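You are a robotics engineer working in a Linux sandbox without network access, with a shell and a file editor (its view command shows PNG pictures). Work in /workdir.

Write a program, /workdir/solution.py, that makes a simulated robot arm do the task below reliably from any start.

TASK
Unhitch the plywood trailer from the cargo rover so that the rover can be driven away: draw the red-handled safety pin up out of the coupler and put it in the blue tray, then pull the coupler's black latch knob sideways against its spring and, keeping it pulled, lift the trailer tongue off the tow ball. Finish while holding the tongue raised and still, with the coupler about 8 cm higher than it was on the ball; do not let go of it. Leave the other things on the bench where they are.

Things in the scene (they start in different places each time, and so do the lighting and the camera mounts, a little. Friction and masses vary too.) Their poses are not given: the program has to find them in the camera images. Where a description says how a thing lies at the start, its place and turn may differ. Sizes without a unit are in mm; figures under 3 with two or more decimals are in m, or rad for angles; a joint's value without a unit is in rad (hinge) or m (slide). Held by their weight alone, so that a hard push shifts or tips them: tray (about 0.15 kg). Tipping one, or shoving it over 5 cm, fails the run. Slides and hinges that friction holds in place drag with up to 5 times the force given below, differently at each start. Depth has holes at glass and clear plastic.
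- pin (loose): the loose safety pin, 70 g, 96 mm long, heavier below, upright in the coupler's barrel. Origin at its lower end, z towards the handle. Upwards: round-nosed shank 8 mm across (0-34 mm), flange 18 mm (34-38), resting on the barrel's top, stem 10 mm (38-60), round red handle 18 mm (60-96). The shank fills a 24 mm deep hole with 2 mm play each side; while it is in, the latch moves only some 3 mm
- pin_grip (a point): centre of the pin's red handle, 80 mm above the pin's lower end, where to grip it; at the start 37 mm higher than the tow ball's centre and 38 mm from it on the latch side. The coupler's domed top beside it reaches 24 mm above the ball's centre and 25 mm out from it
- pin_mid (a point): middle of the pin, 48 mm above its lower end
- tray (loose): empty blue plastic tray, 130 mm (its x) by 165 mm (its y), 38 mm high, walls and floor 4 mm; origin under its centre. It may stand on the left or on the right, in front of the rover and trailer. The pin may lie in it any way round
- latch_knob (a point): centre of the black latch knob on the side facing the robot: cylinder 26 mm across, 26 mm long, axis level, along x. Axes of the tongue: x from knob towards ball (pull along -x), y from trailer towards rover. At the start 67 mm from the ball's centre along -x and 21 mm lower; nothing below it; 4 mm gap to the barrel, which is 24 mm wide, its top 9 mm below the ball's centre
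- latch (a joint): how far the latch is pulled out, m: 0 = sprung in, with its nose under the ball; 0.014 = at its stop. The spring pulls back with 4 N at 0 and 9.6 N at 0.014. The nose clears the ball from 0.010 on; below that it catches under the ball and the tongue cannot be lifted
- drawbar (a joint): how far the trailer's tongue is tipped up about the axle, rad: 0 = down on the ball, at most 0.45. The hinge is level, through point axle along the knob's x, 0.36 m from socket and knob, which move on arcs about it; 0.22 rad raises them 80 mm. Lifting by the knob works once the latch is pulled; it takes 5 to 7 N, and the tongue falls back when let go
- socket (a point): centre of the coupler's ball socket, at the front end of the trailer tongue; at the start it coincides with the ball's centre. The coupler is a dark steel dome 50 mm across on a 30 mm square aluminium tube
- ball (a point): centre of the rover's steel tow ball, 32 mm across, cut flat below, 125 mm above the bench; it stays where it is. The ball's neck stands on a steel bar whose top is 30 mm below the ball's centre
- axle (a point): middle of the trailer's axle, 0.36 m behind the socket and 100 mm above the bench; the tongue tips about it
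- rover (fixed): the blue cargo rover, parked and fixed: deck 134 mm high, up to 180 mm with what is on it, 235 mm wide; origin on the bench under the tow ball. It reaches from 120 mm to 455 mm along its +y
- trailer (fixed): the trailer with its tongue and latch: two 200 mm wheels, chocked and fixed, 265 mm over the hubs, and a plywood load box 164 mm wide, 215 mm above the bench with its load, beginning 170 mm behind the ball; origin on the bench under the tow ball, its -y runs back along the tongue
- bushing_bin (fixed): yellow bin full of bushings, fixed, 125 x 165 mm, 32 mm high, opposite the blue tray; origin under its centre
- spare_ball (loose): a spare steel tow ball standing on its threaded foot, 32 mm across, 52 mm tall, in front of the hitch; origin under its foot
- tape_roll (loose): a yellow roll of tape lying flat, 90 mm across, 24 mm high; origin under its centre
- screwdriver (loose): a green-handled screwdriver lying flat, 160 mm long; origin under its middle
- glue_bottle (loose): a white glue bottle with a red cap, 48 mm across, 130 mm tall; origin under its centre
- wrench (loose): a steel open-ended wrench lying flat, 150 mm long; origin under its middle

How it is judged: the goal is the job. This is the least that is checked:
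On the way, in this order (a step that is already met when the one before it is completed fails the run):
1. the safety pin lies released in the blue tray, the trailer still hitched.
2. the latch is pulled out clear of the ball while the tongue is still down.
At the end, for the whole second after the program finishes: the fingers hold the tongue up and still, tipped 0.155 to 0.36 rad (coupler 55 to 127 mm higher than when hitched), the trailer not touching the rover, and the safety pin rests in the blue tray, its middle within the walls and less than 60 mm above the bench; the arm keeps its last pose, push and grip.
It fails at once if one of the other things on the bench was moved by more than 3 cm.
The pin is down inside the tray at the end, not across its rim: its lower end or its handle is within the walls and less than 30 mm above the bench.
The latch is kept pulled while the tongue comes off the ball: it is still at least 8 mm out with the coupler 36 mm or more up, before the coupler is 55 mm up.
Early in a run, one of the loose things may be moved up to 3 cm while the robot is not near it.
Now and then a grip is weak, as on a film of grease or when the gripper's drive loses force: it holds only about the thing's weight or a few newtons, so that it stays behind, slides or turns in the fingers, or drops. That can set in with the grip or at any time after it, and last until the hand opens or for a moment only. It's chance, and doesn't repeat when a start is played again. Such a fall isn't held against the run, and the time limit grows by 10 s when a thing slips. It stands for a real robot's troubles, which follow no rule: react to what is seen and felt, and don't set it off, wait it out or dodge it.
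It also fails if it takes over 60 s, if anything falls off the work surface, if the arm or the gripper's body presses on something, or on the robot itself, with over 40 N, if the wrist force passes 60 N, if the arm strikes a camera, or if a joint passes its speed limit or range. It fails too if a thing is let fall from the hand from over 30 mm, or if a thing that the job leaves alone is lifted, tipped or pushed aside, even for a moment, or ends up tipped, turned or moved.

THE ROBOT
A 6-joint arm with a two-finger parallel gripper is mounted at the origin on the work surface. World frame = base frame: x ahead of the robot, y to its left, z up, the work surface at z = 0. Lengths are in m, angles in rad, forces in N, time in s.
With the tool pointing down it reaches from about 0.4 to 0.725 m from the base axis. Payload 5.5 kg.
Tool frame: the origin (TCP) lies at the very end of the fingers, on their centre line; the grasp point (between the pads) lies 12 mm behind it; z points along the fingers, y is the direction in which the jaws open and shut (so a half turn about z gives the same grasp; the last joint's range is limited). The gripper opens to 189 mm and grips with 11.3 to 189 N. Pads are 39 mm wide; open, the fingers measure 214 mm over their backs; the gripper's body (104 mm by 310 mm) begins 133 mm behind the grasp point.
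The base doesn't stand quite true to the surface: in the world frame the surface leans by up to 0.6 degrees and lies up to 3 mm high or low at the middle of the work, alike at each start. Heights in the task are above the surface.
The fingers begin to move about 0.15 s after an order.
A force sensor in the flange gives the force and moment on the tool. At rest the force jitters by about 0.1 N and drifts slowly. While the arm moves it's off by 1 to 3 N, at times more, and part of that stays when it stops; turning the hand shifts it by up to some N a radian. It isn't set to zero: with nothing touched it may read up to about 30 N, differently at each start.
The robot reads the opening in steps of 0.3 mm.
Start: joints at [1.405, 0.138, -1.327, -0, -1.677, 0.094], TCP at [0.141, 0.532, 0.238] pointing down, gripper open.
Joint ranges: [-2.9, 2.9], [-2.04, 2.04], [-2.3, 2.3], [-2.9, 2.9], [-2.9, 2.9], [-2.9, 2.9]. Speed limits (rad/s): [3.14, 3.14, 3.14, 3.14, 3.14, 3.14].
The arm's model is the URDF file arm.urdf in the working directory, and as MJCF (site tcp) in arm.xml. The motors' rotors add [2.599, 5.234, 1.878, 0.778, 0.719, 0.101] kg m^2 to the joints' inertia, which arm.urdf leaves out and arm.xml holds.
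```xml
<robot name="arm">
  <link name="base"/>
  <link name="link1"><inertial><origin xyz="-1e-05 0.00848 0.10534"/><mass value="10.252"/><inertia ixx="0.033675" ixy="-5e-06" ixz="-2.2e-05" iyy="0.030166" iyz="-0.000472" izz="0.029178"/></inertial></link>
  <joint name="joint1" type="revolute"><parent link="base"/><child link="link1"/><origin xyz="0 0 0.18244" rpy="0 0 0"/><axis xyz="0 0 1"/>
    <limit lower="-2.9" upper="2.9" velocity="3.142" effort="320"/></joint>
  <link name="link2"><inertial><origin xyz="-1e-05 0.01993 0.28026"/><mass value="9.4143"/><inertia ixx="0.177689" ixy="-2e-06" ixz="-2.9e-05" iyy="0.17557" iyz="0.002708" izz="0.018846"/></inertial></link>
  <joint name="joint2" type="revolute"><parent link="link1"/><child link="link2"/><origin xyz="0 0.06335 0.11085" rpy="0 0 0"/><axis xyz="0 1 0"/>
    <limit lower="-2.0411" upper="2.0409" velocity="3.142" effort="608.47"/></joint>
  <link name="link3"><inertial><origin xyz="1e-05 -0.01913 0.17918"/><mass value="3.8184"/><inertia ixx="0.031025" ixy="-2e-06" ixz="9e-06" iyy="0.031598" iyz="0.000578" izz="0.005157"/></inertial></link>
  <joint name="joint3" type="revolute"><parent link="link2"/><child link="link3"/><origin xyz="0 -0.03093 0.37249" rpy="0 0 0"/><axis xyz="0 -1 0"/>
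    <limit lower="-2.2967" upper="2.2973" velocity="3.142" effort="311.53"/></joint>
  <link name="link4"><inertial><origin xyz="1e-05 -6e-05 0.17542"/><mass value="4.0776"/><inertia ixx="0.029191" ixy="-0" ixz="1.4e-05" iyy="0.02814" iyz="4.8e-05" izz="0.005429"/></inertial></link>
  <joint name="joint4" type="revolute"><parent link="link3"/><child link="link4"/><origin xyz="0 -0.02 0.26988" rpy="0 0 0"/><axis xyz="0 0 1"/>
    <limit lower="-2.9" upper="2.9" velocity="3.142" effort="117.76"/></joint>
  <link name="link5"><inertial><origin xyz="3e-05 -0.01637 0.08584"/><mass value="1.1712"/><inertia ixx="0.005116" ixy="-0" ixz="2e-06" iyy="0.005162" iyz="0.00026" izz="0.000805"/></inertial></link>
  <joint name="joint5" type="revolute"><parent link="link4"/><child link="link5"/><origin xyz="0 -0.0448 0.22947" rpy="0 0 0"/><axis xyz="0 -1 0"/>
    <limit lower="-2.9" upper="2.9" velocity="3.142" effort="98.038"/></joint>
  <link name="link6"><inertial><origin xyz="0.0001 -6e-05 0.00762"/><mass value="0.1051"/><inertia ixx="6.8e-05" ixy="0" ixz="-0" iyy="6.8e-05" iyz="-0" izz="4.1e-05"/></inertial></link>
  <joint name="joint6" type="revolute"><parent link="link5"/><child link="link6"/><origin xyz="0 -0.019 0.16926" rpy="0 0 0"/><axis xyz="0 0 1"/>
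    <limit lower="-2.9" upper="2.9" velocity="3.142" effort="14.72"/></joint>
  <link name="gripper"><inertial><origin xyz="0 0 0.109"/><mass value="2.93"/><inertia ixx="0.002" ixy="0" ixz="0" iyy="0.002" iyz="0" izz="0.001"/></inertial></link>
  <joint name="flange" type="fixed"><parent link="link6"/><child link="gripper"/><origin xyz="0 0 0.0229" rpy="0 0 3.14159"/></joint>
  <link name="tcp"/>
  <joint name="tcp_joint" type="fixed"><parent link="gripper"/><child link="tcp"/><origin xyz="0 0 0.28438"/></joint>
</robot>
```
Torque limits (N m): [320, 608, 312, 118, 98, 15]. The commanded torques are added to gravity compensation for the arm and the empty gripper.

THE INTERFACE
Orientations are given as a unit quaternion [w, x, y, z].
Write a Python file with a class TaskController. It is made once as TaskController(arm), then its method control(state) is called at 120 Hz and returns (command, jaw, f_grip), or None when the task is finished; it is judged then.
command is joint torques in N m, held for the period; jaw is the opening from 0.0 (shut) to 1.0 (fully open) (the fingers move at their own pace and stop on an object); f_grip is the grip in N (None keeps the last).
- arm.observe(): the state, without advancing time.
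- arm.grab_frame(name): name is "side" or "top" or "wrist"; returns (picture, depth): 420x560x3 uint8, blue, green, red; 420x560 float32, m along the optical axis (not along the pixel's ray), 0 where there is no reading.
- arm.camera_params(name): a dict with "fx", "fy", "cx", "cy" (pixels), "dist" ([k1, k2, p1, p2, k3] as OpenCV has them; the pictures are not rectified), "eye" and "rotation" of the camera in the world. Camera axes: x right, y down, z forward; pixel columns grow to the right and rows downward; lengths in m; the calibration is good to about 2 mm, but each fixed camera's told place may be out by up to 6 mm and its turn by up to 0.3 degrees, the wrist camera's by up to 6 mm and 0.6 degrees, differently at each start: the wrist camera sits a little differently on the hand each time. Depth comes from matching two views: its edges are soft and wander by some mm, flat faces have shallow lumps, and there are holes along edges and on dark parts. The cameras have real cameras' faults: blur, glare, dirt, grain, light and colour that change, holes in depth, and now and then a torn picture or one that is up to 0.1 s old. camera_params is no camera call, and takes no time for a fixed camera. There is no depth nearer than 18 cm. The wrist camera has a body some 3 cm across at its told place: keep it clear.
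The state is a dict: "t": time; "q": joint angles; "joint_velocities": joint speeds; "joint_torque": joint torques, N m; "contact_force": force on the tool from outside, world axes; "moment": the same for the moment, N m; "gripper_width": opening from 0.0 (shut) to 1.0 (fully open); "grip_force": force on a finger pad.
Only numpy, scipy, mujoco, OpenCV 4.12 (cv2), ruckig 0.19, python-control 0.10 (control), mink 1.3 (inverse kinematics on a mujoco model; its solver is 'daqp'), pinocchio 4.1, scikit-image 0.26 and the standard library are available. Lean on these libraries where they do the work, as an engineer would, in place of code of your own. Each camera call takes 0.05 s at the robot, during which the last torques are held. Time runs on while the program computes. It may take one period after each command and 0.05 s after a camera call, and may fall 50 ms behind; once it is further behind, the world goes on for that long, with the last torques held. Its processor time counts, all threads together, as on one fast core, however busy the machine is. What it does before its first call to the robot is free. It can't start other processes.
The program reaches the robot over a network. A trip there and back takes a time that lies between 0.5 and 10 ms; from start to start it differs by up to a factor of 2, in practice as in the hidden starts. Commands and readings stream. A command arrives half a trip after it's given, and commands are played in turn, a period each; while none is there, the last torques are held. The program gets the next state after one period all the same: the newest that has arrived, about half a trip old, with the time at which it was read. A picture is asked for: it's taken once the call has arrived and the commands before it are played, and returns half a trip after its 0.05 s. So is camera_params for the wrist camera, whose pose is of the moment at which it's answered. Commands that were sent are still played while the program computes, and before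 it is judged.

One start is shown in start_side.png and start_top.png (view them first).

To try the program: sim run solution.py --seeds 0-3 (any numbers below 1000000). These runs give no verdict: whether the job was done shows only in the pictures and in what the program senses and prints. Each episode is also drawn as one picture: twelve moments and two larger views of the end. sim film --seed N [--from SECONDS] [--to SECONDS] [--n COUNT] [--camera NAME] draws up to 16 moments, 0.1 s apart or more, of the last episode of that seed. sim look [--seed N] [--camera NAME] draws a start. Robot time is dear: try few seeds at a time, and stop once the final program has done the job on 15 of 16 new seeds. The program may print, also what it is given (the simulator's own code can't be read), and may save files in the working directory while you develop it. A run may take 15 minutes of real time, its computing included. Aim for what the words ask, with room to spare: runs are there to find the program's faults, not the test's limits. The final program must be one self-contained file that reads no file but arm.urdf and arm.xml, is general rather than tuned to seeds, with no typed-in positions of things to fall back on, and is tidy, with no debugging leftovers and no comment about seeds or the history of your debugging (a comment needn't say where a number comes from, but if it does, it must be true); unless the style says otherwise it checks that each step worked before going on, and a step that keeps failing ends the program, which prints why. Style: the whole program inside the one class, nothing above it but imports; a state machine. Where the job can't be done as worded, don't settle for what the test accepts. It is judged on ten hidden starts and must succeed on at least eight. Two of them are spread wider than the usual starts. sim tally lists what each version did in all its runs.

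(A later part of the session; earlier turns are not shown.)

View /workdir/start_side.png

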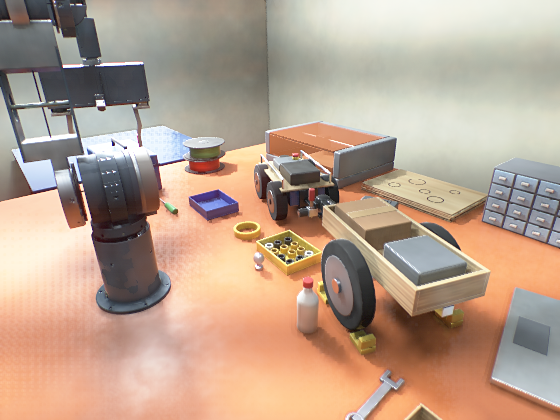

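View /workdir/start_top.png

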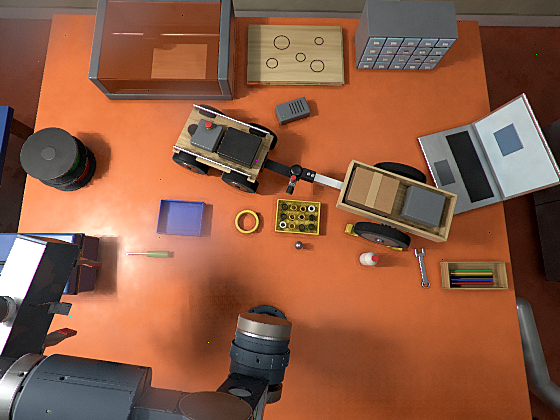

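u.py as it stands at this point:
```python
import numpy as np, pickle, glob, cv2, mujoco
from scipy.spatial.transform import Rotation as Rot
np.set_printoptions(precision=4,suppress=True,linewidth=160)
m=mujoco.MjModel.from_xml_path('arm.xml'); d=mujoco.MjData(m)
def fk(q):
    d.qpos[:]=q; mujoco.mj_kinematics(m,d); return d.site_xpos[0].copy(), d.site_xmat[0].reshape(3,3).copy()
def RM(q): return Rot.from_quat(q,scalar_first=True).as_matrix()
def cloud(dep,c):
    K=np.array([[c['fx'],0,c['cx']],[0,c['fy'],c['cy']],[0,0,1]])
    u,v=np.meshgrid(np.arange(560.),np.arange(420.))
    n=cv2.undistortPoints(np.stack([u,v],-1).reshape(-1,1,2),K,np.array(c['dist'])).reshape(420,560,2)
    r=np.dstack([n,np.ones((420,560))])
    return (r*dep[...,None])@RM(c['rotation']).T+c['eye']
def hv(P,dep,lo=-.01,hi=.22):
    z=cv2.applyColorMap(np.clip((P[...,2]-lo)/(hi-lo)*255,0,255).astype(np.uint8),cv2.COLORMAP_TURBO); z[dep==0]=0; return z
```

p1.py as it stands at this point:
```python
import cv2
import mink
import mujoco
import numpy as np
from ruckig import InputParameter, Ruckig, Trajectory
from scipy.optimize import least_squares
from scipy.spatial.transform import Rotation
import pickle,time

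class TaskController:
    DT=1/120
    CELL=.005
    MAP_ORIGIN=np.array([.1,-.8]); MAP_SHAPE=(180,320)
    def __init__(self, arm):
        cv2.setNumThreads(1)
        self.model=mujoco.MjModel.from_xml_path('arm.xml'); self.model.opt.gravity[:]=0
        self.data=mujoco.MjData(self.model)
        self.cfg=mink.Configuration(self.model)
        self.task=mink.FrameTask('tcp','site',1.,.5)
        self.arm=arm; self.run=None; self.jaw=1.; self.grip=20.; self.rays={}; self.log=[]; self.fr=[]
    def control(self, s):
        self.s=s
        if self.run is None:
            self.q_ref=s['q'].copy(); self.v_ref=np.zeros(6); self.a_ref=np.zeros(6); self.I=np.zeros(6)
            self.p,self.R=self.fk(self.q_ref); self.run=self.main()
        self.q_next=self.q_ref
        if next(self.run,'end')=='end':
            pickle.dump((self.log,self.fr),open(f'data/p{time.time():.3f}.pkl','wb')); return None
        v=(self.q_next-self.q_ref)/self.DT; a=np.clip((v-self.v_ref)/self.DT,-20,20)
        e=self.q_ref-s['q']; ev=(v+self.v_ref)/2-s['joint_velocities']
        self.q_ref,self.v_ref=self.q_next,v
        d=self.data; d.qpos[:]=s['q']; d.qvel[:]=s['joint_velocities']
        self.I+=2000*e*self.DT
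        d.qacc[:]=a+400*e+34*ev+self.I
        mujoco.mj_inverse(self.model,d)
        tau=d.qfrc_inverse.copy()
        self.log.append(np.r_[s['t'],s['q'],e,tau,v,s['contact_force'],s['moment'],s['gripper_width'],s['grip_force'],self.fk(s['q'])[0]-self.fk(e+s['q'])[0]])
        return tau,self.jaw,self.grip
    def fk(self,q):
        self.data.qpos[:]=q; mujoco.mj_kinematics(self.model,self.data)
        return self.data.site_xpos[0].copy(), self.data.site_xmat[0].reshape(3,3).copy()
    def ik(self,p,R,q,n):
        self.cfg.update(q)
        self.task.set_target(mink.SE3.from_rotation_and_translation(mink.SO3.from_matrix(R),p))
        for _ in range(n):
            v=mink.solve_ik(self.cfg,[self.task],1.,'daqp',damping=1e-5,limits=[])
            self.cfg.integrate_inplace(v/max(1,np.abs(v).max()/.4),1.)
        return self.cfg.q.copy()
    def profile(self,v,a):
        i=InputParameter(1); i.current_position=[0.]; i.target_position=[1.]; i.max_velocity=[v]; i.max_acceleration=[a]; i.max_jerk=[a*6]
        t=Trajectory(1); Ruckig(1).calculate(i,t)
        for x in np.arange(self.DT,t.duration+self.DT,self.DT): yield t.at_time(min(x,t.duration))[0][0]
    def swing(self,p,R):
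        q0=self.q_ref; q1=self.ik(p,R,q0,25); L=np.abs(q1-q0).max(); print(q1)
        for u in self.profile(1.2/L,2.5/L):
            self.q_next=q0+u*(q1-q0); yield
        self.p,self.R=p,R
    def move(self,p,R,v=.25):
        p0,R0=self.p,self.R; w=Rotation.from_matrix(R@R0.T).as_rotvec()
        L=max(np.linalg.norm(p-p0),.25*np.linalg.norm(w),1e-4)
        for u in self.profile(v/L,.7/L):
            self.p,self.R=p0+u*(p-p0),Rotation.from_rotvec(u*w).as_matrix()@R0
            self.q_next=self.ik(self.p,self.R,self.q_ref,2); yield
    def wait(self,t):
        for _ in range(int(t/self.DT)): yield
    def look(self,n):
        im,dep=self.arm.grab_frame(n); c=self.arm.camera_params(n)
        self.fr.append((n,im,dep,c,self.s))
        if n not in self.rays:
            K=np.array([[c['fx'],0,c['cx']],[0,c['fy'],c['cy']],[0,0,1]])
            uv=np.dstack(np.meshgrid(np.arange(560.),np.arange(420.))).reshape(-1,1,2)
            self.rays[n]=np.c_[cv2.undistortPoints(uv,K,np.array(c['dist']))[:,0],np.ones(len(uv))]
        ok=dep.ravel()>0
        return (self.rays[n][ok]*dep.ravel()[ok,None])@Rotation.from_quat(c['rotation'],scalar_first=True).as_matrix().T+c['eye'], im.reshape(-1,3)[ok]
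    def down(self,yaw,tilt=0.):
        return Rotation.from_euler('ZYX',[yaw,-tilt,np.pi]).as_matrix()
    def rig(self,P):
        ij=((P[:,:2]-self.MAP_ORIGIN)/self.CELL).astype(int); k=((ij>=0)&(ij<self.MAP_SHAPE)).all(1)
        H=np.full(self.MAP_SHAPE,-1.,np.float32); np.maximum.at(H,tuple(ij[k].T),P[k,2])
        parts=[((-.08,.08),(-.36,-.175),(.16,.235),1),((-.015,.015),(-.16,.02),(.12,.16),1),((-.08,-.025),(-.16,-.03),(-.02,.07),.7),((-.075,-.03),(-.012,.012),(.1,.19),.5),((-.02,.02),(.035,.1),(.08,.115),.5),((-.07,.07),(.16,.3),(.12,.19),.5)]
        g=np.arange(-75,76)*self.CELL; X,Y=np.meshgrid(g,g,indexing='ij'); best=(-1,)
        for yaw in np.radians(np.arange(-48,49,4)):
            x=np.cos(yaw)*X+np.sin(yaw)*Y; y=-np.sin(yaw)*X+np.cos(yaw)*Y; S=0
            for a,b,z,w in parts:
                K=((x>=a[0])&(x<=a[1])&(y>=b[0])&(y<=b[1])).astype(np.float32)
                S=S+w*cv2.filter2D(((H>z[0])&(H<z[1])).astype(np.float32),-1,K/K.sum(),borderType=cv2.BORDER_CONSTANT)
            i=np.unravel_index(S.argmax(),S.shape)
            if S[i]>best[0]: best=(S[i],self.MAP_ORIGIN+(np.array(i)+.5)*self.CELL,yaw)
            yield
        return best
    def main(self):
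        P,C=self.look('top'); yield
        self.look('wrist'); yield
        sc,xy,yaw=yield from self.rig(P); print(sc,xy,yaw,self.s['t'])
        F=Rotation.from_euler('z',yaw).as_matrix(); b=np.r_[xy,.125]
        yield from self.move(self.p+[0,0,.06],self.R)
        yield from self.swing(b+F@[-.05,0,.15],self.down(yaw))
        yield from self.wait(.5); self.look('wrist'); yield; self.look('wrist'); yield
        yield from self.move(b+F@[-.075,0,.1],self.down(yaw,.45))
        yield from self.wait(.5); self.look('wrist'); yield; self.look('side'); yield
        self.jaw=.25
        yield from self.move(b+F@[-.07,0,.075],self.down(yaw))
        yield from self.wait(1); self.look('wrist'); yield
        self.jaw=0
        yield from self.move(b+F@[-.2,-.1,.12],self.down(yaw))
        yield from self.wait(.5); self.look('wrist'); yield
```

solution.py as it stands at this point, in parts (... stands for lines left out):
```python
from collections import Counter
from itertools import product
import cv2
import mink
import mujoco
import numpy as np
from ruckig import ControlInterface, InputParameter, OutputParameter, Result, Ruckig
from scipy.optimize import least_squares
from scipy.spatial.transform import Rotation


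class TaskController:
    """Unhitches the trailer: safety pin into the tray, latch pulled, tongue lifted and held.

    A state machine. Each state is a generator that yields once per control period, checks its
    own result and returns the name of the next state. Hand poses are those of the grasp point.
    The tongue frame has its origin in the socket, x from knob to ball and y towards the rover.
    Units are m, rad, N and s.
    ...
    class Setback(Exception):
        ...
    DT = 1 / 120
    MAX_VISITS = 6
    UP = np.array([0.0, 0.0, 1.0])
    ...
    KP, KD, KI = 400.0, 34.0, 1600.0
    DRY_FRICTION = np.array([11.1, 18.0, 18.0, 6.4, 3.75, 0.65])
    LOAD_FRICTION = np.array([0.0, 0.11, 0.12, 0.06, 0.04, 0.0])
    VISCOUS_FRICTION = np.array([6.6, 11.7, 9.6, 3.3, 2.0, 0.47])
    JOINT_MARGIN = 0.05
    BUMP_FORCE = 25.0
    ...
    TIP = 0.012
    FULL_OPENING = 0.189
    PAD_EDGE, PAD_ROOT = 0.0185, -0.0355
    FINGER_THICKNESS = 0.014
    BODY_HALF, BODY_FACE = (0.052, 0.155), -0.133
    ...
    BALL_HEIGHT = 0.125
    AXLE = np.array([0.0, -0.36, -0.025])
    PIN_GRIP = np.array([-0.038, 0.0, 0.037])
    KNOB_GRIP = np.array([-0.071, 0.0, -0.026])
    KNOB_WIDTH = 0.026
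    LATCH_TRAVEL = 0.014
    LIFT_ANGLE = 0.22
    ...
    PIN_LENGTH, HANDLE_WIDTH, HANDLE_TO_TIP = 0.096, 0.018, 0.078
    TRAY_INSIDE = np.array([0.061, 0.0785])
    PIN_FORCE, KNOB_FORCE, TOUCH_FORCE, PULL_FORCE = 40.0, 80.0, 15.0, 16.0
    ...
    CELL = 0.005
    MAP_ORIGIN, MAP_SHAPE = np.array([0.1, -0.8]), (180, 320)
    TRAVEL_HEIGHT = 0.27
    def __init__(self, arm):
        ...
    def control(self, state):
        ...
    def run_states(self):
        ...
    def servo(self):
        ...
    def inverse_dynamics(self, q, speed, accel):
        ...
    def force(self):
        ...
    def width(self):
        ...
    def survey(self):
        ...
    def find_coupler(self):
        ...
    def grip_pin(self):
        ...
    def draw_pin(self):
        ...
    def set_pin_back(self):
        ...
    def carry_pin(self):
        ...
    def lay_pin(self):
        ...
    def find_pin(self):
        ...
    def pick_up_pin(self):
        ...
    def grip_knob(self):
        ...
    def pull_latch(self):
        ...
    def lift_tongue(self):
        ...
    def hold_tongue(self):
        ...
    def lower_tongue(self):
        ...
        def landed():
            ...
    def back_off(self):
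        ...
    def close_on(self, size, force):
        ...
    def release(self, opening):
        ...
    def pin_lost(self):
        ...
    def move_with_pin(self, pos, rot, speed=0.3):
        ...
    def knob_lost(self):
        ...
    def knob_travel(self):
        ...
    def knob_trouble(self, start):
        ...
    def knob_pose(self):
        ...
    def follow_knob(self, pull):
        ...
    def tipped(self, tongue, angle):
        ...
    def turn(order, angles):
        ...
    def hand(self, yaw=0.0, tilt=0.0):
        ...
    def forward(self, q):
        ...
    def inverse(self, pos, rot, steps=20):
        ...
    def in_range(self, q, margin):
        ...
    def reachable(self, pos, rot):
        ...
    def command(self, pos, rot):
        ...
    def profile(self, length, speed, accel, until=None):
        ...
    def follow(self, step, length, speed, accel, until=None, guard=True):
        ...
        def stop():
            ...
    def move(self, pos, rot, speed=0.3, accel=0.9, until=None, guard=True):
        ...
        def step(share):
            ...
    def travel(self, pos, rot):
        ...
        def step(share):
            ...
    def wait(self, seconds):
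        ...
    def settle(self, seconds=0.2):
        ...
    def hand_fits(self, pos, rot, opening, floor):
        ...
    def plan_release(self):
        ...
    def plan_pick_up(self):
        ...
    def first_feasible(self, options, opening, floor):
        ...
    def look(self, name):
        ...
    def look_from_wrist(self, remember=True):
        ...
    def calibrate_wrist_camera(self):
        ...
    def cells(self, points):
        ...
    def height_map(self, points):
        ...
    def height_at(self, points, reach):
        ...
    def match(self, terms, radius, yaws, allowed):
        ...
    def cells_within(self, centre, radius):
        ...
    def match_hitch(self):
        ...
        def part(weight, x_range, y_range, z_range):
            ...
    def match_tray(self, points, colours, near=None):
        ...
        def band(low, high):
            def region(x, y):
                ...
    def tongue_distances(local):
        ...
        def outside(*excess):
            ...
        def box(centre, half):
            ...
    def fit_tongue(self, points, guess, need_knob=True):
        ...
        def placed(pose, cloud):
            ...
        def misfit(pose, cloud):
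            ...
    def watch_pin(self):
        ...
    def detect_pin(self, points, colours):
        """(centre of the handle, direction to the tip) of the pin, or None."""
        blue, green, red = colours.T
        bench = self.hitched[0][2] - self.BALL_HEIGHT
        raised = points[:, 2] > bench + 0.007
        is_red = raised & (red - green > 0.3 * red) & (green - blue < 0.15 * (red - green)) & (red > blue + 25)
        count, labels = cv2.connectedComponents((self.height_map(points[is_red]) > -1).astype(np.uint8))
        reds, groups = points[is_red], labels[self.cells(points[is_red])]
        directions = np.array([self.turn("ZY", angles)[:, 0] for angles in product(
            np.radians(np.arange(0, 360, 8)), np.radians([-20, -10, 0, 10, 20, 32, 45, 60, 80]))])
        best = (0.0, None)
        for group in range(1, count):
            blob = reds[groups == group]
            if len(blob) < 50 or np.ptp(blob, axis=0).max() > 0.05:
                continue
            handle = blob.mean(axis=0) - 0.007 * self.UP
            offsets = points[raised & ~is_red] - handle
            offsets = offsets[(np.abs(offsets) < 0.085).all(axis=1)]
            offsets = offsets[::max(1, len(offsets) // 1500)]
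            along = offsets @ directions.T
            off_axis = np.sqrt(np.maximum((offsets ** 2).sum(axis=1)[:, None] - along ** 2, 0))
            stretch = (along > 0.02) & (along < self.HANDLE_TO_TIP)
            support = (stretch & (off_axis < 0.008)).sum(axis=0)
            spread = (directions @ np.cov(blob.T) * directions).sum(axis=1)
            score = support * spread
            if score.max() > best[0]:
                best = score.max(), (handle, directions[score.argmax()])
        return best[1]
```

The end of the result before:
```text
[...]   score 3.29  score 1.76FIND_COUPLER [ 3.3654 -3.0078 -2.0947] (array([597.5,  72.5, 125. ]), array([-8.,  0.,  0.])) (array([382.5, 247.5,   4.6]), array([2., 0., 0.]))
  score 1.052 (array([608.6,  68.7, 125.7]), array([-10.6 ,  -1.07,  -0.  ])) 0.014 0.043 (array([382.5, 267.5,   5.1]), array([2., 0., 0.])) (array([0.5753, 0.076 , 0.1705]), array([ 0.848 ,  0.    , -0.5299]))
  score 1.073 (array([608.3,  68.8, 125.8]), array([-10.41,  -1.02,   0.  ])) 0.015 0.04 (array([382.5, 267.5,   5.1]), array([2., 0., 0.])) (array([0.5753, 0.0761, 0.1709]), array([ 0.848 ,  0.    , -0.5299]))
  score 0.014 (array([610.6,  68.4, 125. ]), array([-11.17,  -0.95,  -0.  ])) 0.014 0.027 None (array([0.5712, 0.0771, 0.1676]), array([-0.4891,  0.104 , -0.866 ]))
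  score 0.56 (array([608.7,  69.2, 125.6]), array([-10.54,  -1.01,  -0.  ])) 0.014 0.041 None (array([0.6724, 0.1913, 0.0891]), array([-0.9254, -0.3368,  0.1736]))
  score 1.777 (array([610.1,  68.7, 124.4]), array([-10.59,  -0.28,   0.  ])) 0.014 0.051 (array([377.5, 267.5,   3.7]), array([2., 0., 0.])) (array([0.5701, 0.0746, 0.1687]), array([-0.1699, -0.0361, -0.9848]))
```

```bash
cd /workdir; python - <<'E'
s=open('solution.py').read()
s=s.replace("""        raised = points[:, 2] > bench + 0.007
""","""        at_coupler = np.linalg.norm(points - self.hitched[0], axis=1) < 0.095
        raised = (points[:, 2] > bench + 0.007) & ((points[:, 2] < bench + 0.07) | at_coupler)
""")
open('solution.py','w').write(s)
E
cat > mk.py <<'E'
import sys
s=open('solution.py').read().replace('class TaskController:','class Base:')
s+='''
import pickle,time
class TaskController(Base):
    def __init__(s,arm):
        s.log=[];s.fr=[];s.names=[]
        class A:
            observe=arm.observe
            def grab_frame(a,n): a.f=arm.grab_frame(n); return a.f
            def camera_params(a,n):
                c=arm.camera_params(n); s.fr.append((n,*a.f,c,s.state,{k:getattr(s,k) for k in ('camera_shift','hitched','tongue','tray','pin_tip','angle')},None if s.heights is None else s.heights.copy())); return c
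        super().__init__(A())
        for k,f in list(s.states.items()):
            s.states[k]=(lambda k,f:lambda:(s.names.append((s.state['t'],k)),f())[1])(k,f)
    def fault(s,r): return r
    def first_feasible(s,*a):
        r=yield from super().first_feasible(*a)
        if r: print('   plan',r[0].round(3),Rotation.from_matrix(r[1]).as_euler('ZYX',degrees=True).round())
        return r
    def watch_pin(s):
        r=yield from super().watch_pin()
        if r: print('   pin',r[0].round(3),r[1].round(2),'tray',s.tray[0].round(3))
        return r
    def control(s,st):
        r=super().control(st)
        p,R=s.forward(st['q'])
        s.log.append(np.r_[st['t'],p,p-s.pos,s.force,s.width,st['grip_force'],s.give,s.angle,st['q'],st['moment']])
        if r is None: pickle.dump((s.log,s.fr,s.names),open(f'data/r{time.time():.3f}.pkl','wb')); return None
        return s.fault(r)
'''
if len(sys.argv)>1: s+=open(sys.argv[1]).read()
open('dbg.py','w').write(s)
E
cat > pl.py <<'E'
from u import *
import sys,matplotlib; matplotlib.use('Agg'); import matplotlib.pyplot as plt
log,fr,names=pickle.load(open(sorted(glob.glob('data/r*'))[int(sys.argv[1])],'rb'));L=np.array(log)
if len(sys.argv)>2: L=L[(L[:,0]>float(sys.argv[2]))&(L[:,0]<float(sys.argv[3]))]
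fig,ax=plt.subplots(5,1,figsize=(18,13),sharex=True);t=L[:,0]
for a,y,n in zip(ax,(L[:,1:4],L[:,4:7]*1e3,L[:,7:10],np.c_[np.minimum(L[:,10]*1e3,80),L[:,11]],np.c_[L[:,12:15]*1e3,L[:,15]*100]),('pos','err','force','width/grip','give/angle')):
    a.plot(t,y);a.set_ylabel(n);a.grid()
    for x,k in names:
        if t[0]<=x<=t[-1]: a.axvline(x,c='k',lw=.5);ax[0].text(x,.3,k,rotation=90)
plt.tight_layout();plt.savefig('m.png',dpi=90)
o=[f[1] for f in fr if f[0]=='wrist'][1:13]
while len(o)%4:o.append(o[0]*0)
cv2.imwrite('m2.png',np.vstack([np.hstack(o[i:i+4]) for i in range(0,len(o),4)]))
E
python mk.py; sim run dbg.py --seeds 0; python pl.py -1; sim tally
```

View /workdir/m.png

View /workdir/m2.png

```text
seed 0: stopped at 0.00 s: the program stopped with an error, or used up its computing time (0.0 s)
  peaks (forces smoothed over 0.04 s; joint_speed as a share of its limit): {'wrist_N': 0.0, 'joint_speed': 0.0}
  printed:
    Traceback (most recent call last):
      File "/workdir/dbg.py", line 864, in __init__
        super().__init__(A())
        ~~~~~~~~~~~~~~~~^^^^^
      File "/workdir/dbg.py", line 92, in __init__
        self.state = arm.observe()
                     ~~~~~~~~~~~^^
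    TypeError: make.<locals>.<lambda>() takes 0 positional arguments but 1 was given
1 run
version 1, cap.py: 1 runs, on seeds 0; peak wrist force 0 N, highest fall 0 mm, largest shift of a thing to be left alone 0 mm
version 2, cap.py: 5 runs, on seeds 2-3,5,9,11; peak wrist force 0 N, highest fall 0 mm, largest shift of a thing to be left alone 0 mm
version 3, p1.py: 2 runs, on seeds 0,11; peak wrist force 5 N, highest fall 0 mm, largest shift of a thing to be left alone 0 mm
version 4, dbg.py: 1 runs, on seeds 0; peak wrist force 0 N, highest fall 0 mm, largest shift of a thing to be left alone 0 mm
The program as it stands hasn't run.
Traceback (most recent call last):
  File "/workdir/pl.py", line 3, in <module>
    log,fr,names=pickle.load(open(sorted(glob.glob('data/r*'))[int(sys.argv[1])],'rb'));L=np.array(log)
                                  ~~~~~~~~~~~~~~~~~~~~~~~~~~~~^^^^^^^^^^^^^^^^^^
IndexError: list index out of range
```

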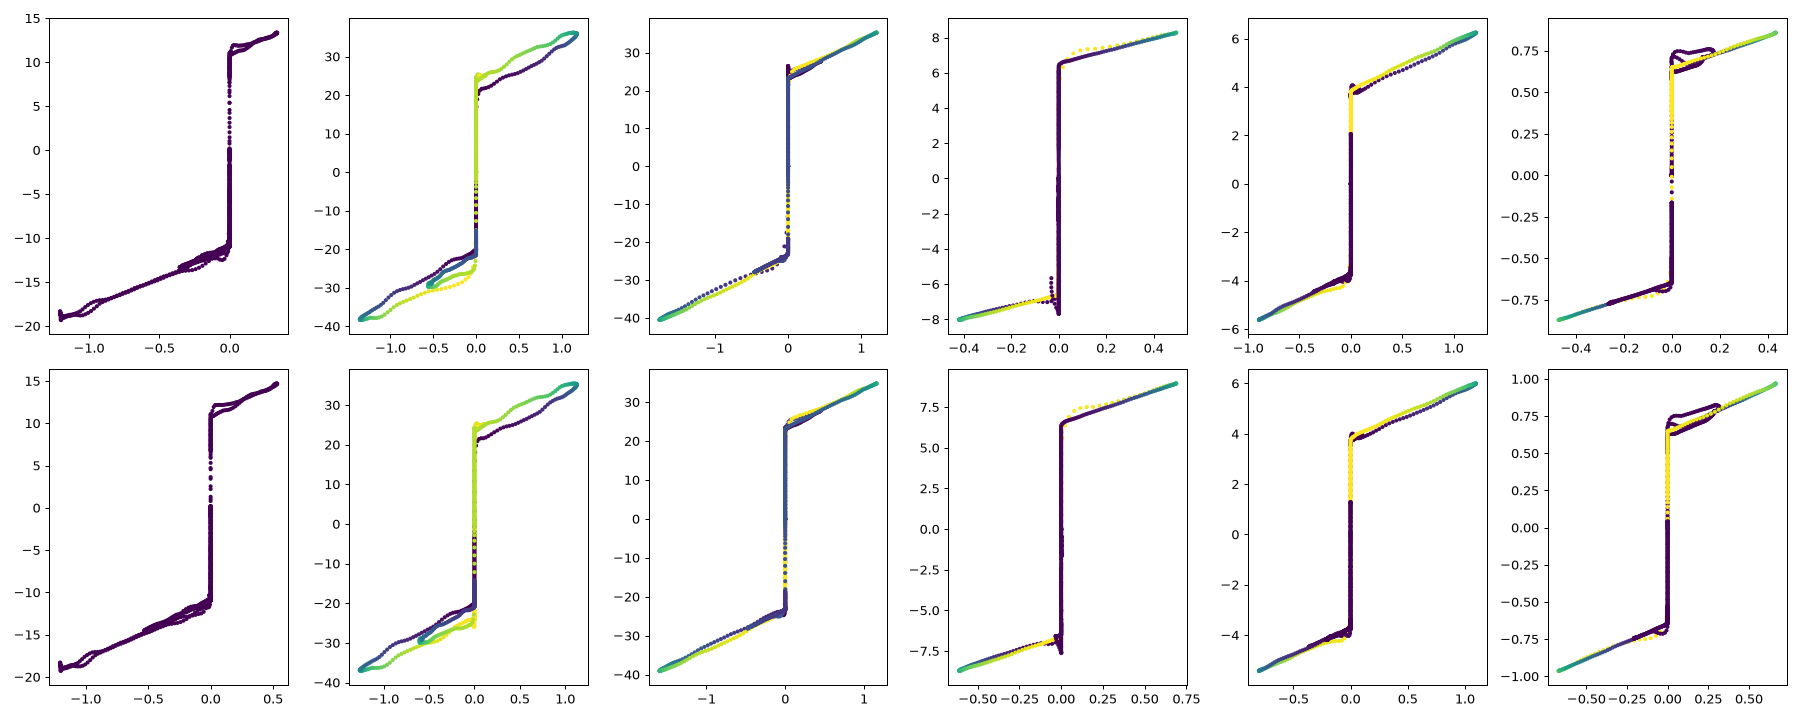

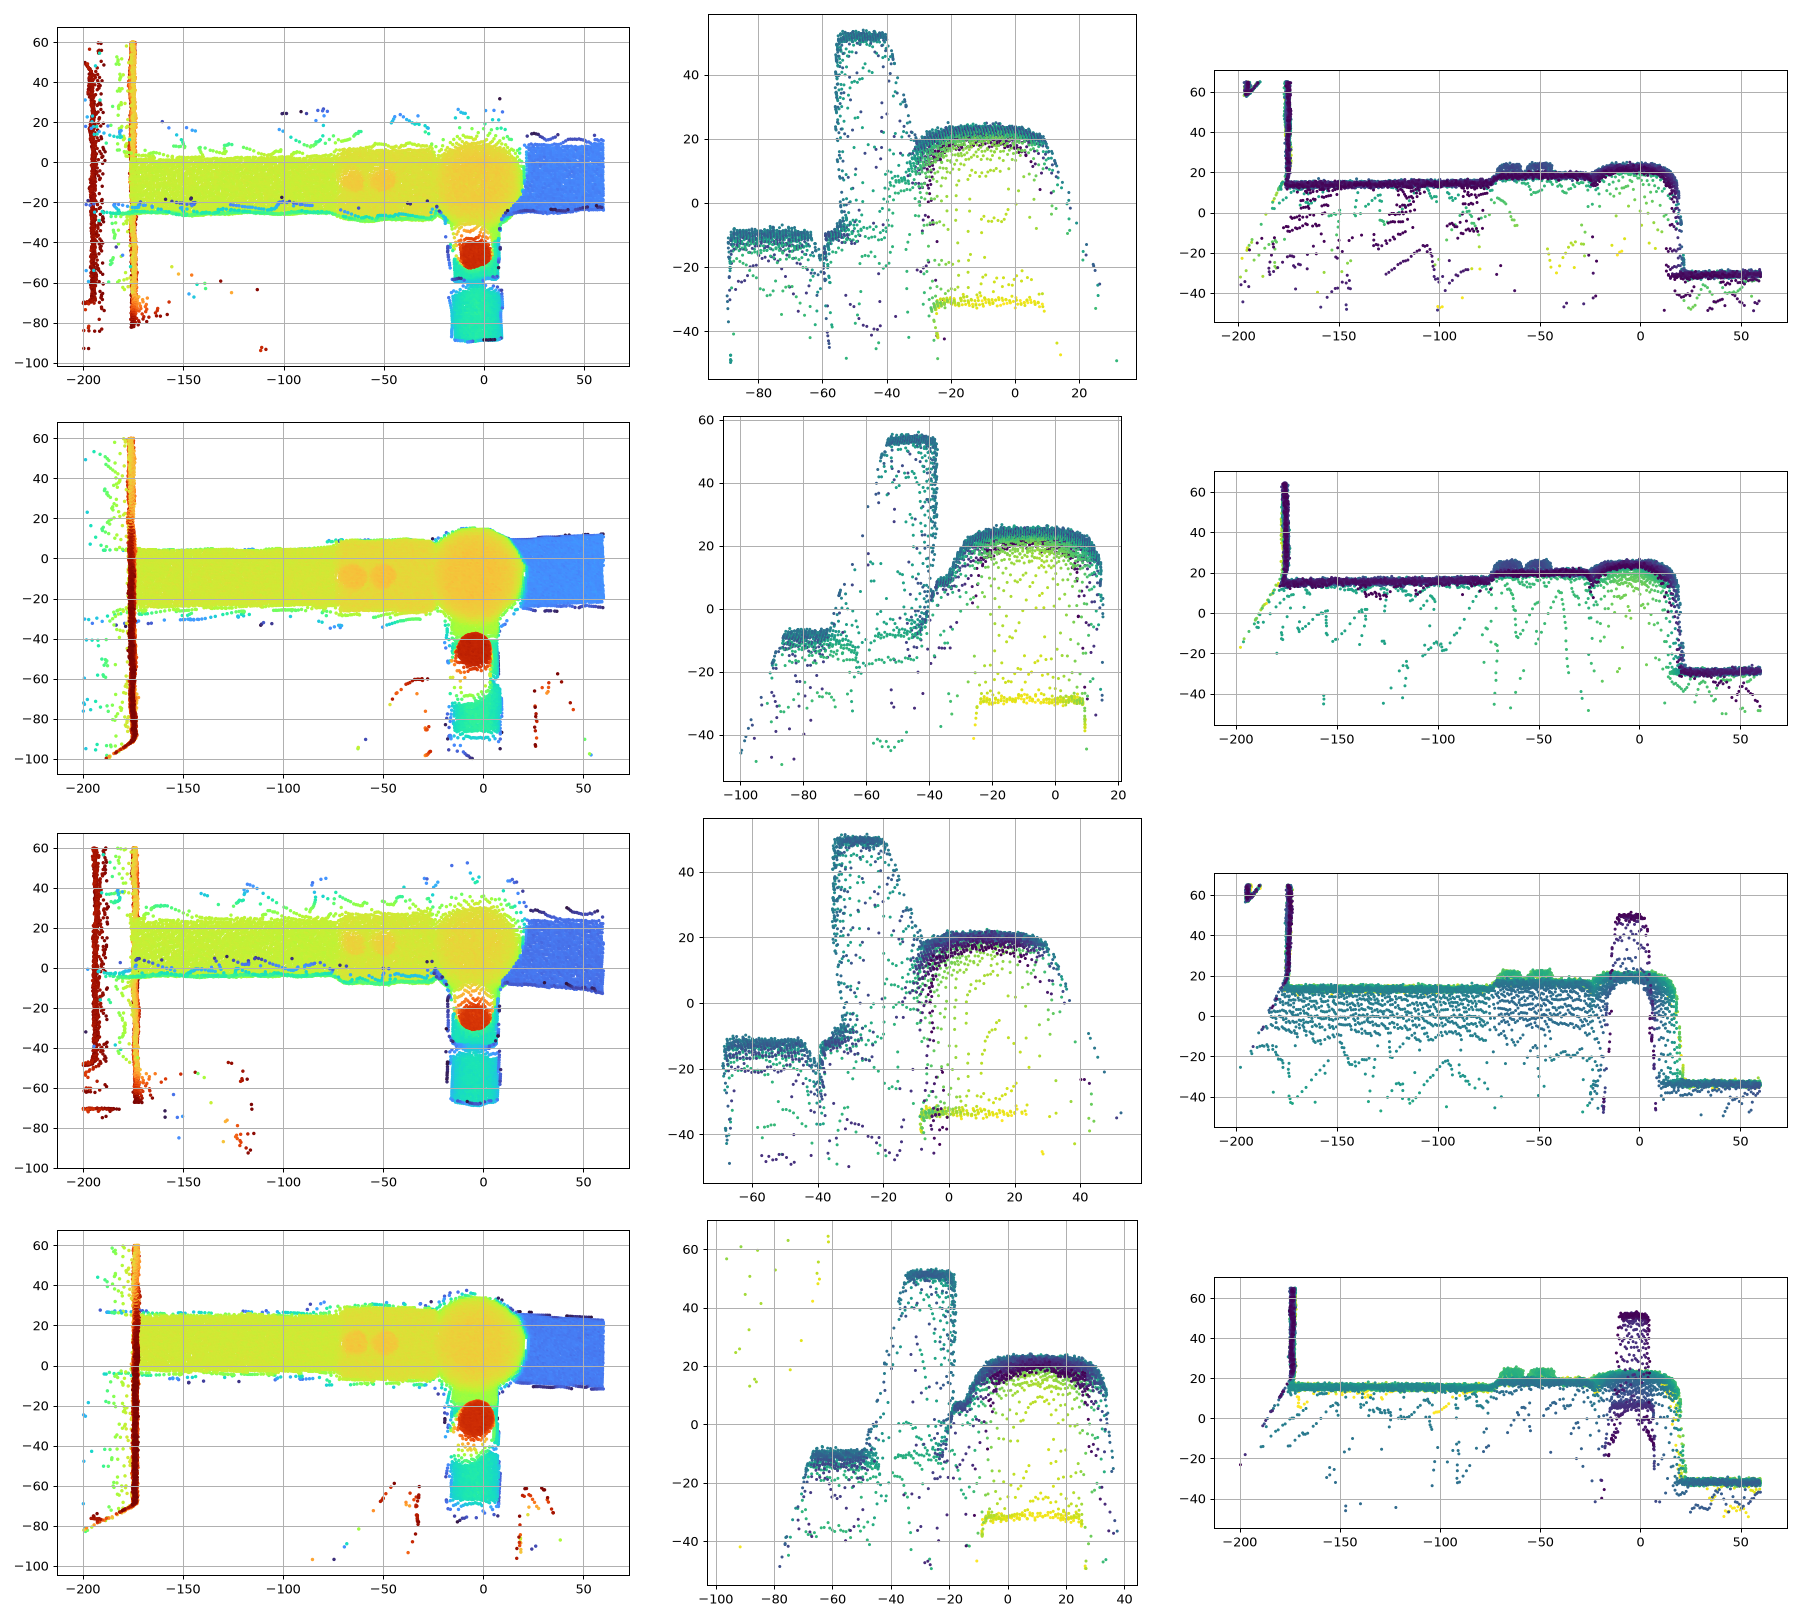

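```bash
cd /workdir; sed -i 's/observe=arm.observe/observe=staticmethod(arm.observe)/' mk.py; python mk.py; sim run dbg.py --seeds 0; python pl.py -1; sim tally | tail -2
```

```text
seed 0: stopped at 60.00 s: out of time (60.0 s, 0.77 s of it while the program computed)
  peaks (forces smoothed over 0.04 s; joint_speed as a share of its limit): {'wrist_N': 20.79, 'joint_speed': 0.57}
  printed:
      0.0 s  SURVEY
      1.4 s  FIND_COUPLER
      3.3 s  GRIP_PIN
      6.3 s  DRAW_PIN
      8.2 s  CARRY_PIN
      9.7 s  LAY_PIN
       plan [ 0.413 -0.078  0.085] [-75. -26. 180.]
     13.7 s  FIND_PIN
       pin [ 0.441 -0.158  0.011] [-0.37  0.93  0.  ] tray [ 0.422 -0.108  0.003]
     17.6 s  FIND_COUPLER
     18.7 s  GRIP_KNOB
     21.7 s  PULL_LATCH
     22.9 s  LIFT_TONGUE
     24.8 s  HOLD_TONGUE
             the tongue is not seen where it should be
     25.2 s  LOWER_TONGUE
     27.2 s  BACK_OFF
     28.3 s  FIND_COUPLER
     29.9 s  GRIP_KNOB
     32.8 s  PULL_LATCH
     34.1 s  LIFT_TONGUE
     35.9 s  HOLD_TONGUE
             the tongue is not seen where it should be
     36.4 s  LOWER_TONGUE
     38.4 s  BACK_OFF
     39.5 s  FIND_COUPLER
     41.1 s  GRIP_KNOB
     44.0 s  PULL_LATCH
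     45.3 s  LIFT_TONGUE
     47.1 s  HOLD_TONGUE
             the tongue is not seen where it should be
     47.6 s  LOWER_TONGUE
     49.6 s  BACK_OFF
     50.6 s  FIND_COUPLER
     52.2 s  GRIP_KNOB
     55.2 s  PULL_LATCH
     56.4 s  LIFT_TONGUE
     58.2 s  HOLD_TONGUE
             the tongue is not seen where it should be
     58.8 s  LOWER_TONGUE
seed 0 drawn, picture: /workdir/pics/film_10_0.png
1 run
version 5, dbg.py: 1 runs, on seeds 0; peak wrist force 21 N, highest fall 7 mm, largest shift of a thing to be left alone 0 mm
The program as it stands hasn't run.
Traceback (most recent call last):
  File "/workdir/pl.py", line 3, in <module>
    log,fr,names=pickle.load(open(sorted(glob.glob('data/r*'))[int(sys.argv[1])],'rb'));L=np.array(log)
                                  ~~~~~~~~~~~~~~~~~~~~~~~~~~~~^^^^^^^^^^^^^^^^^^
IndexError: list index out of range
```

View /workdir/pics/film_10_0.png

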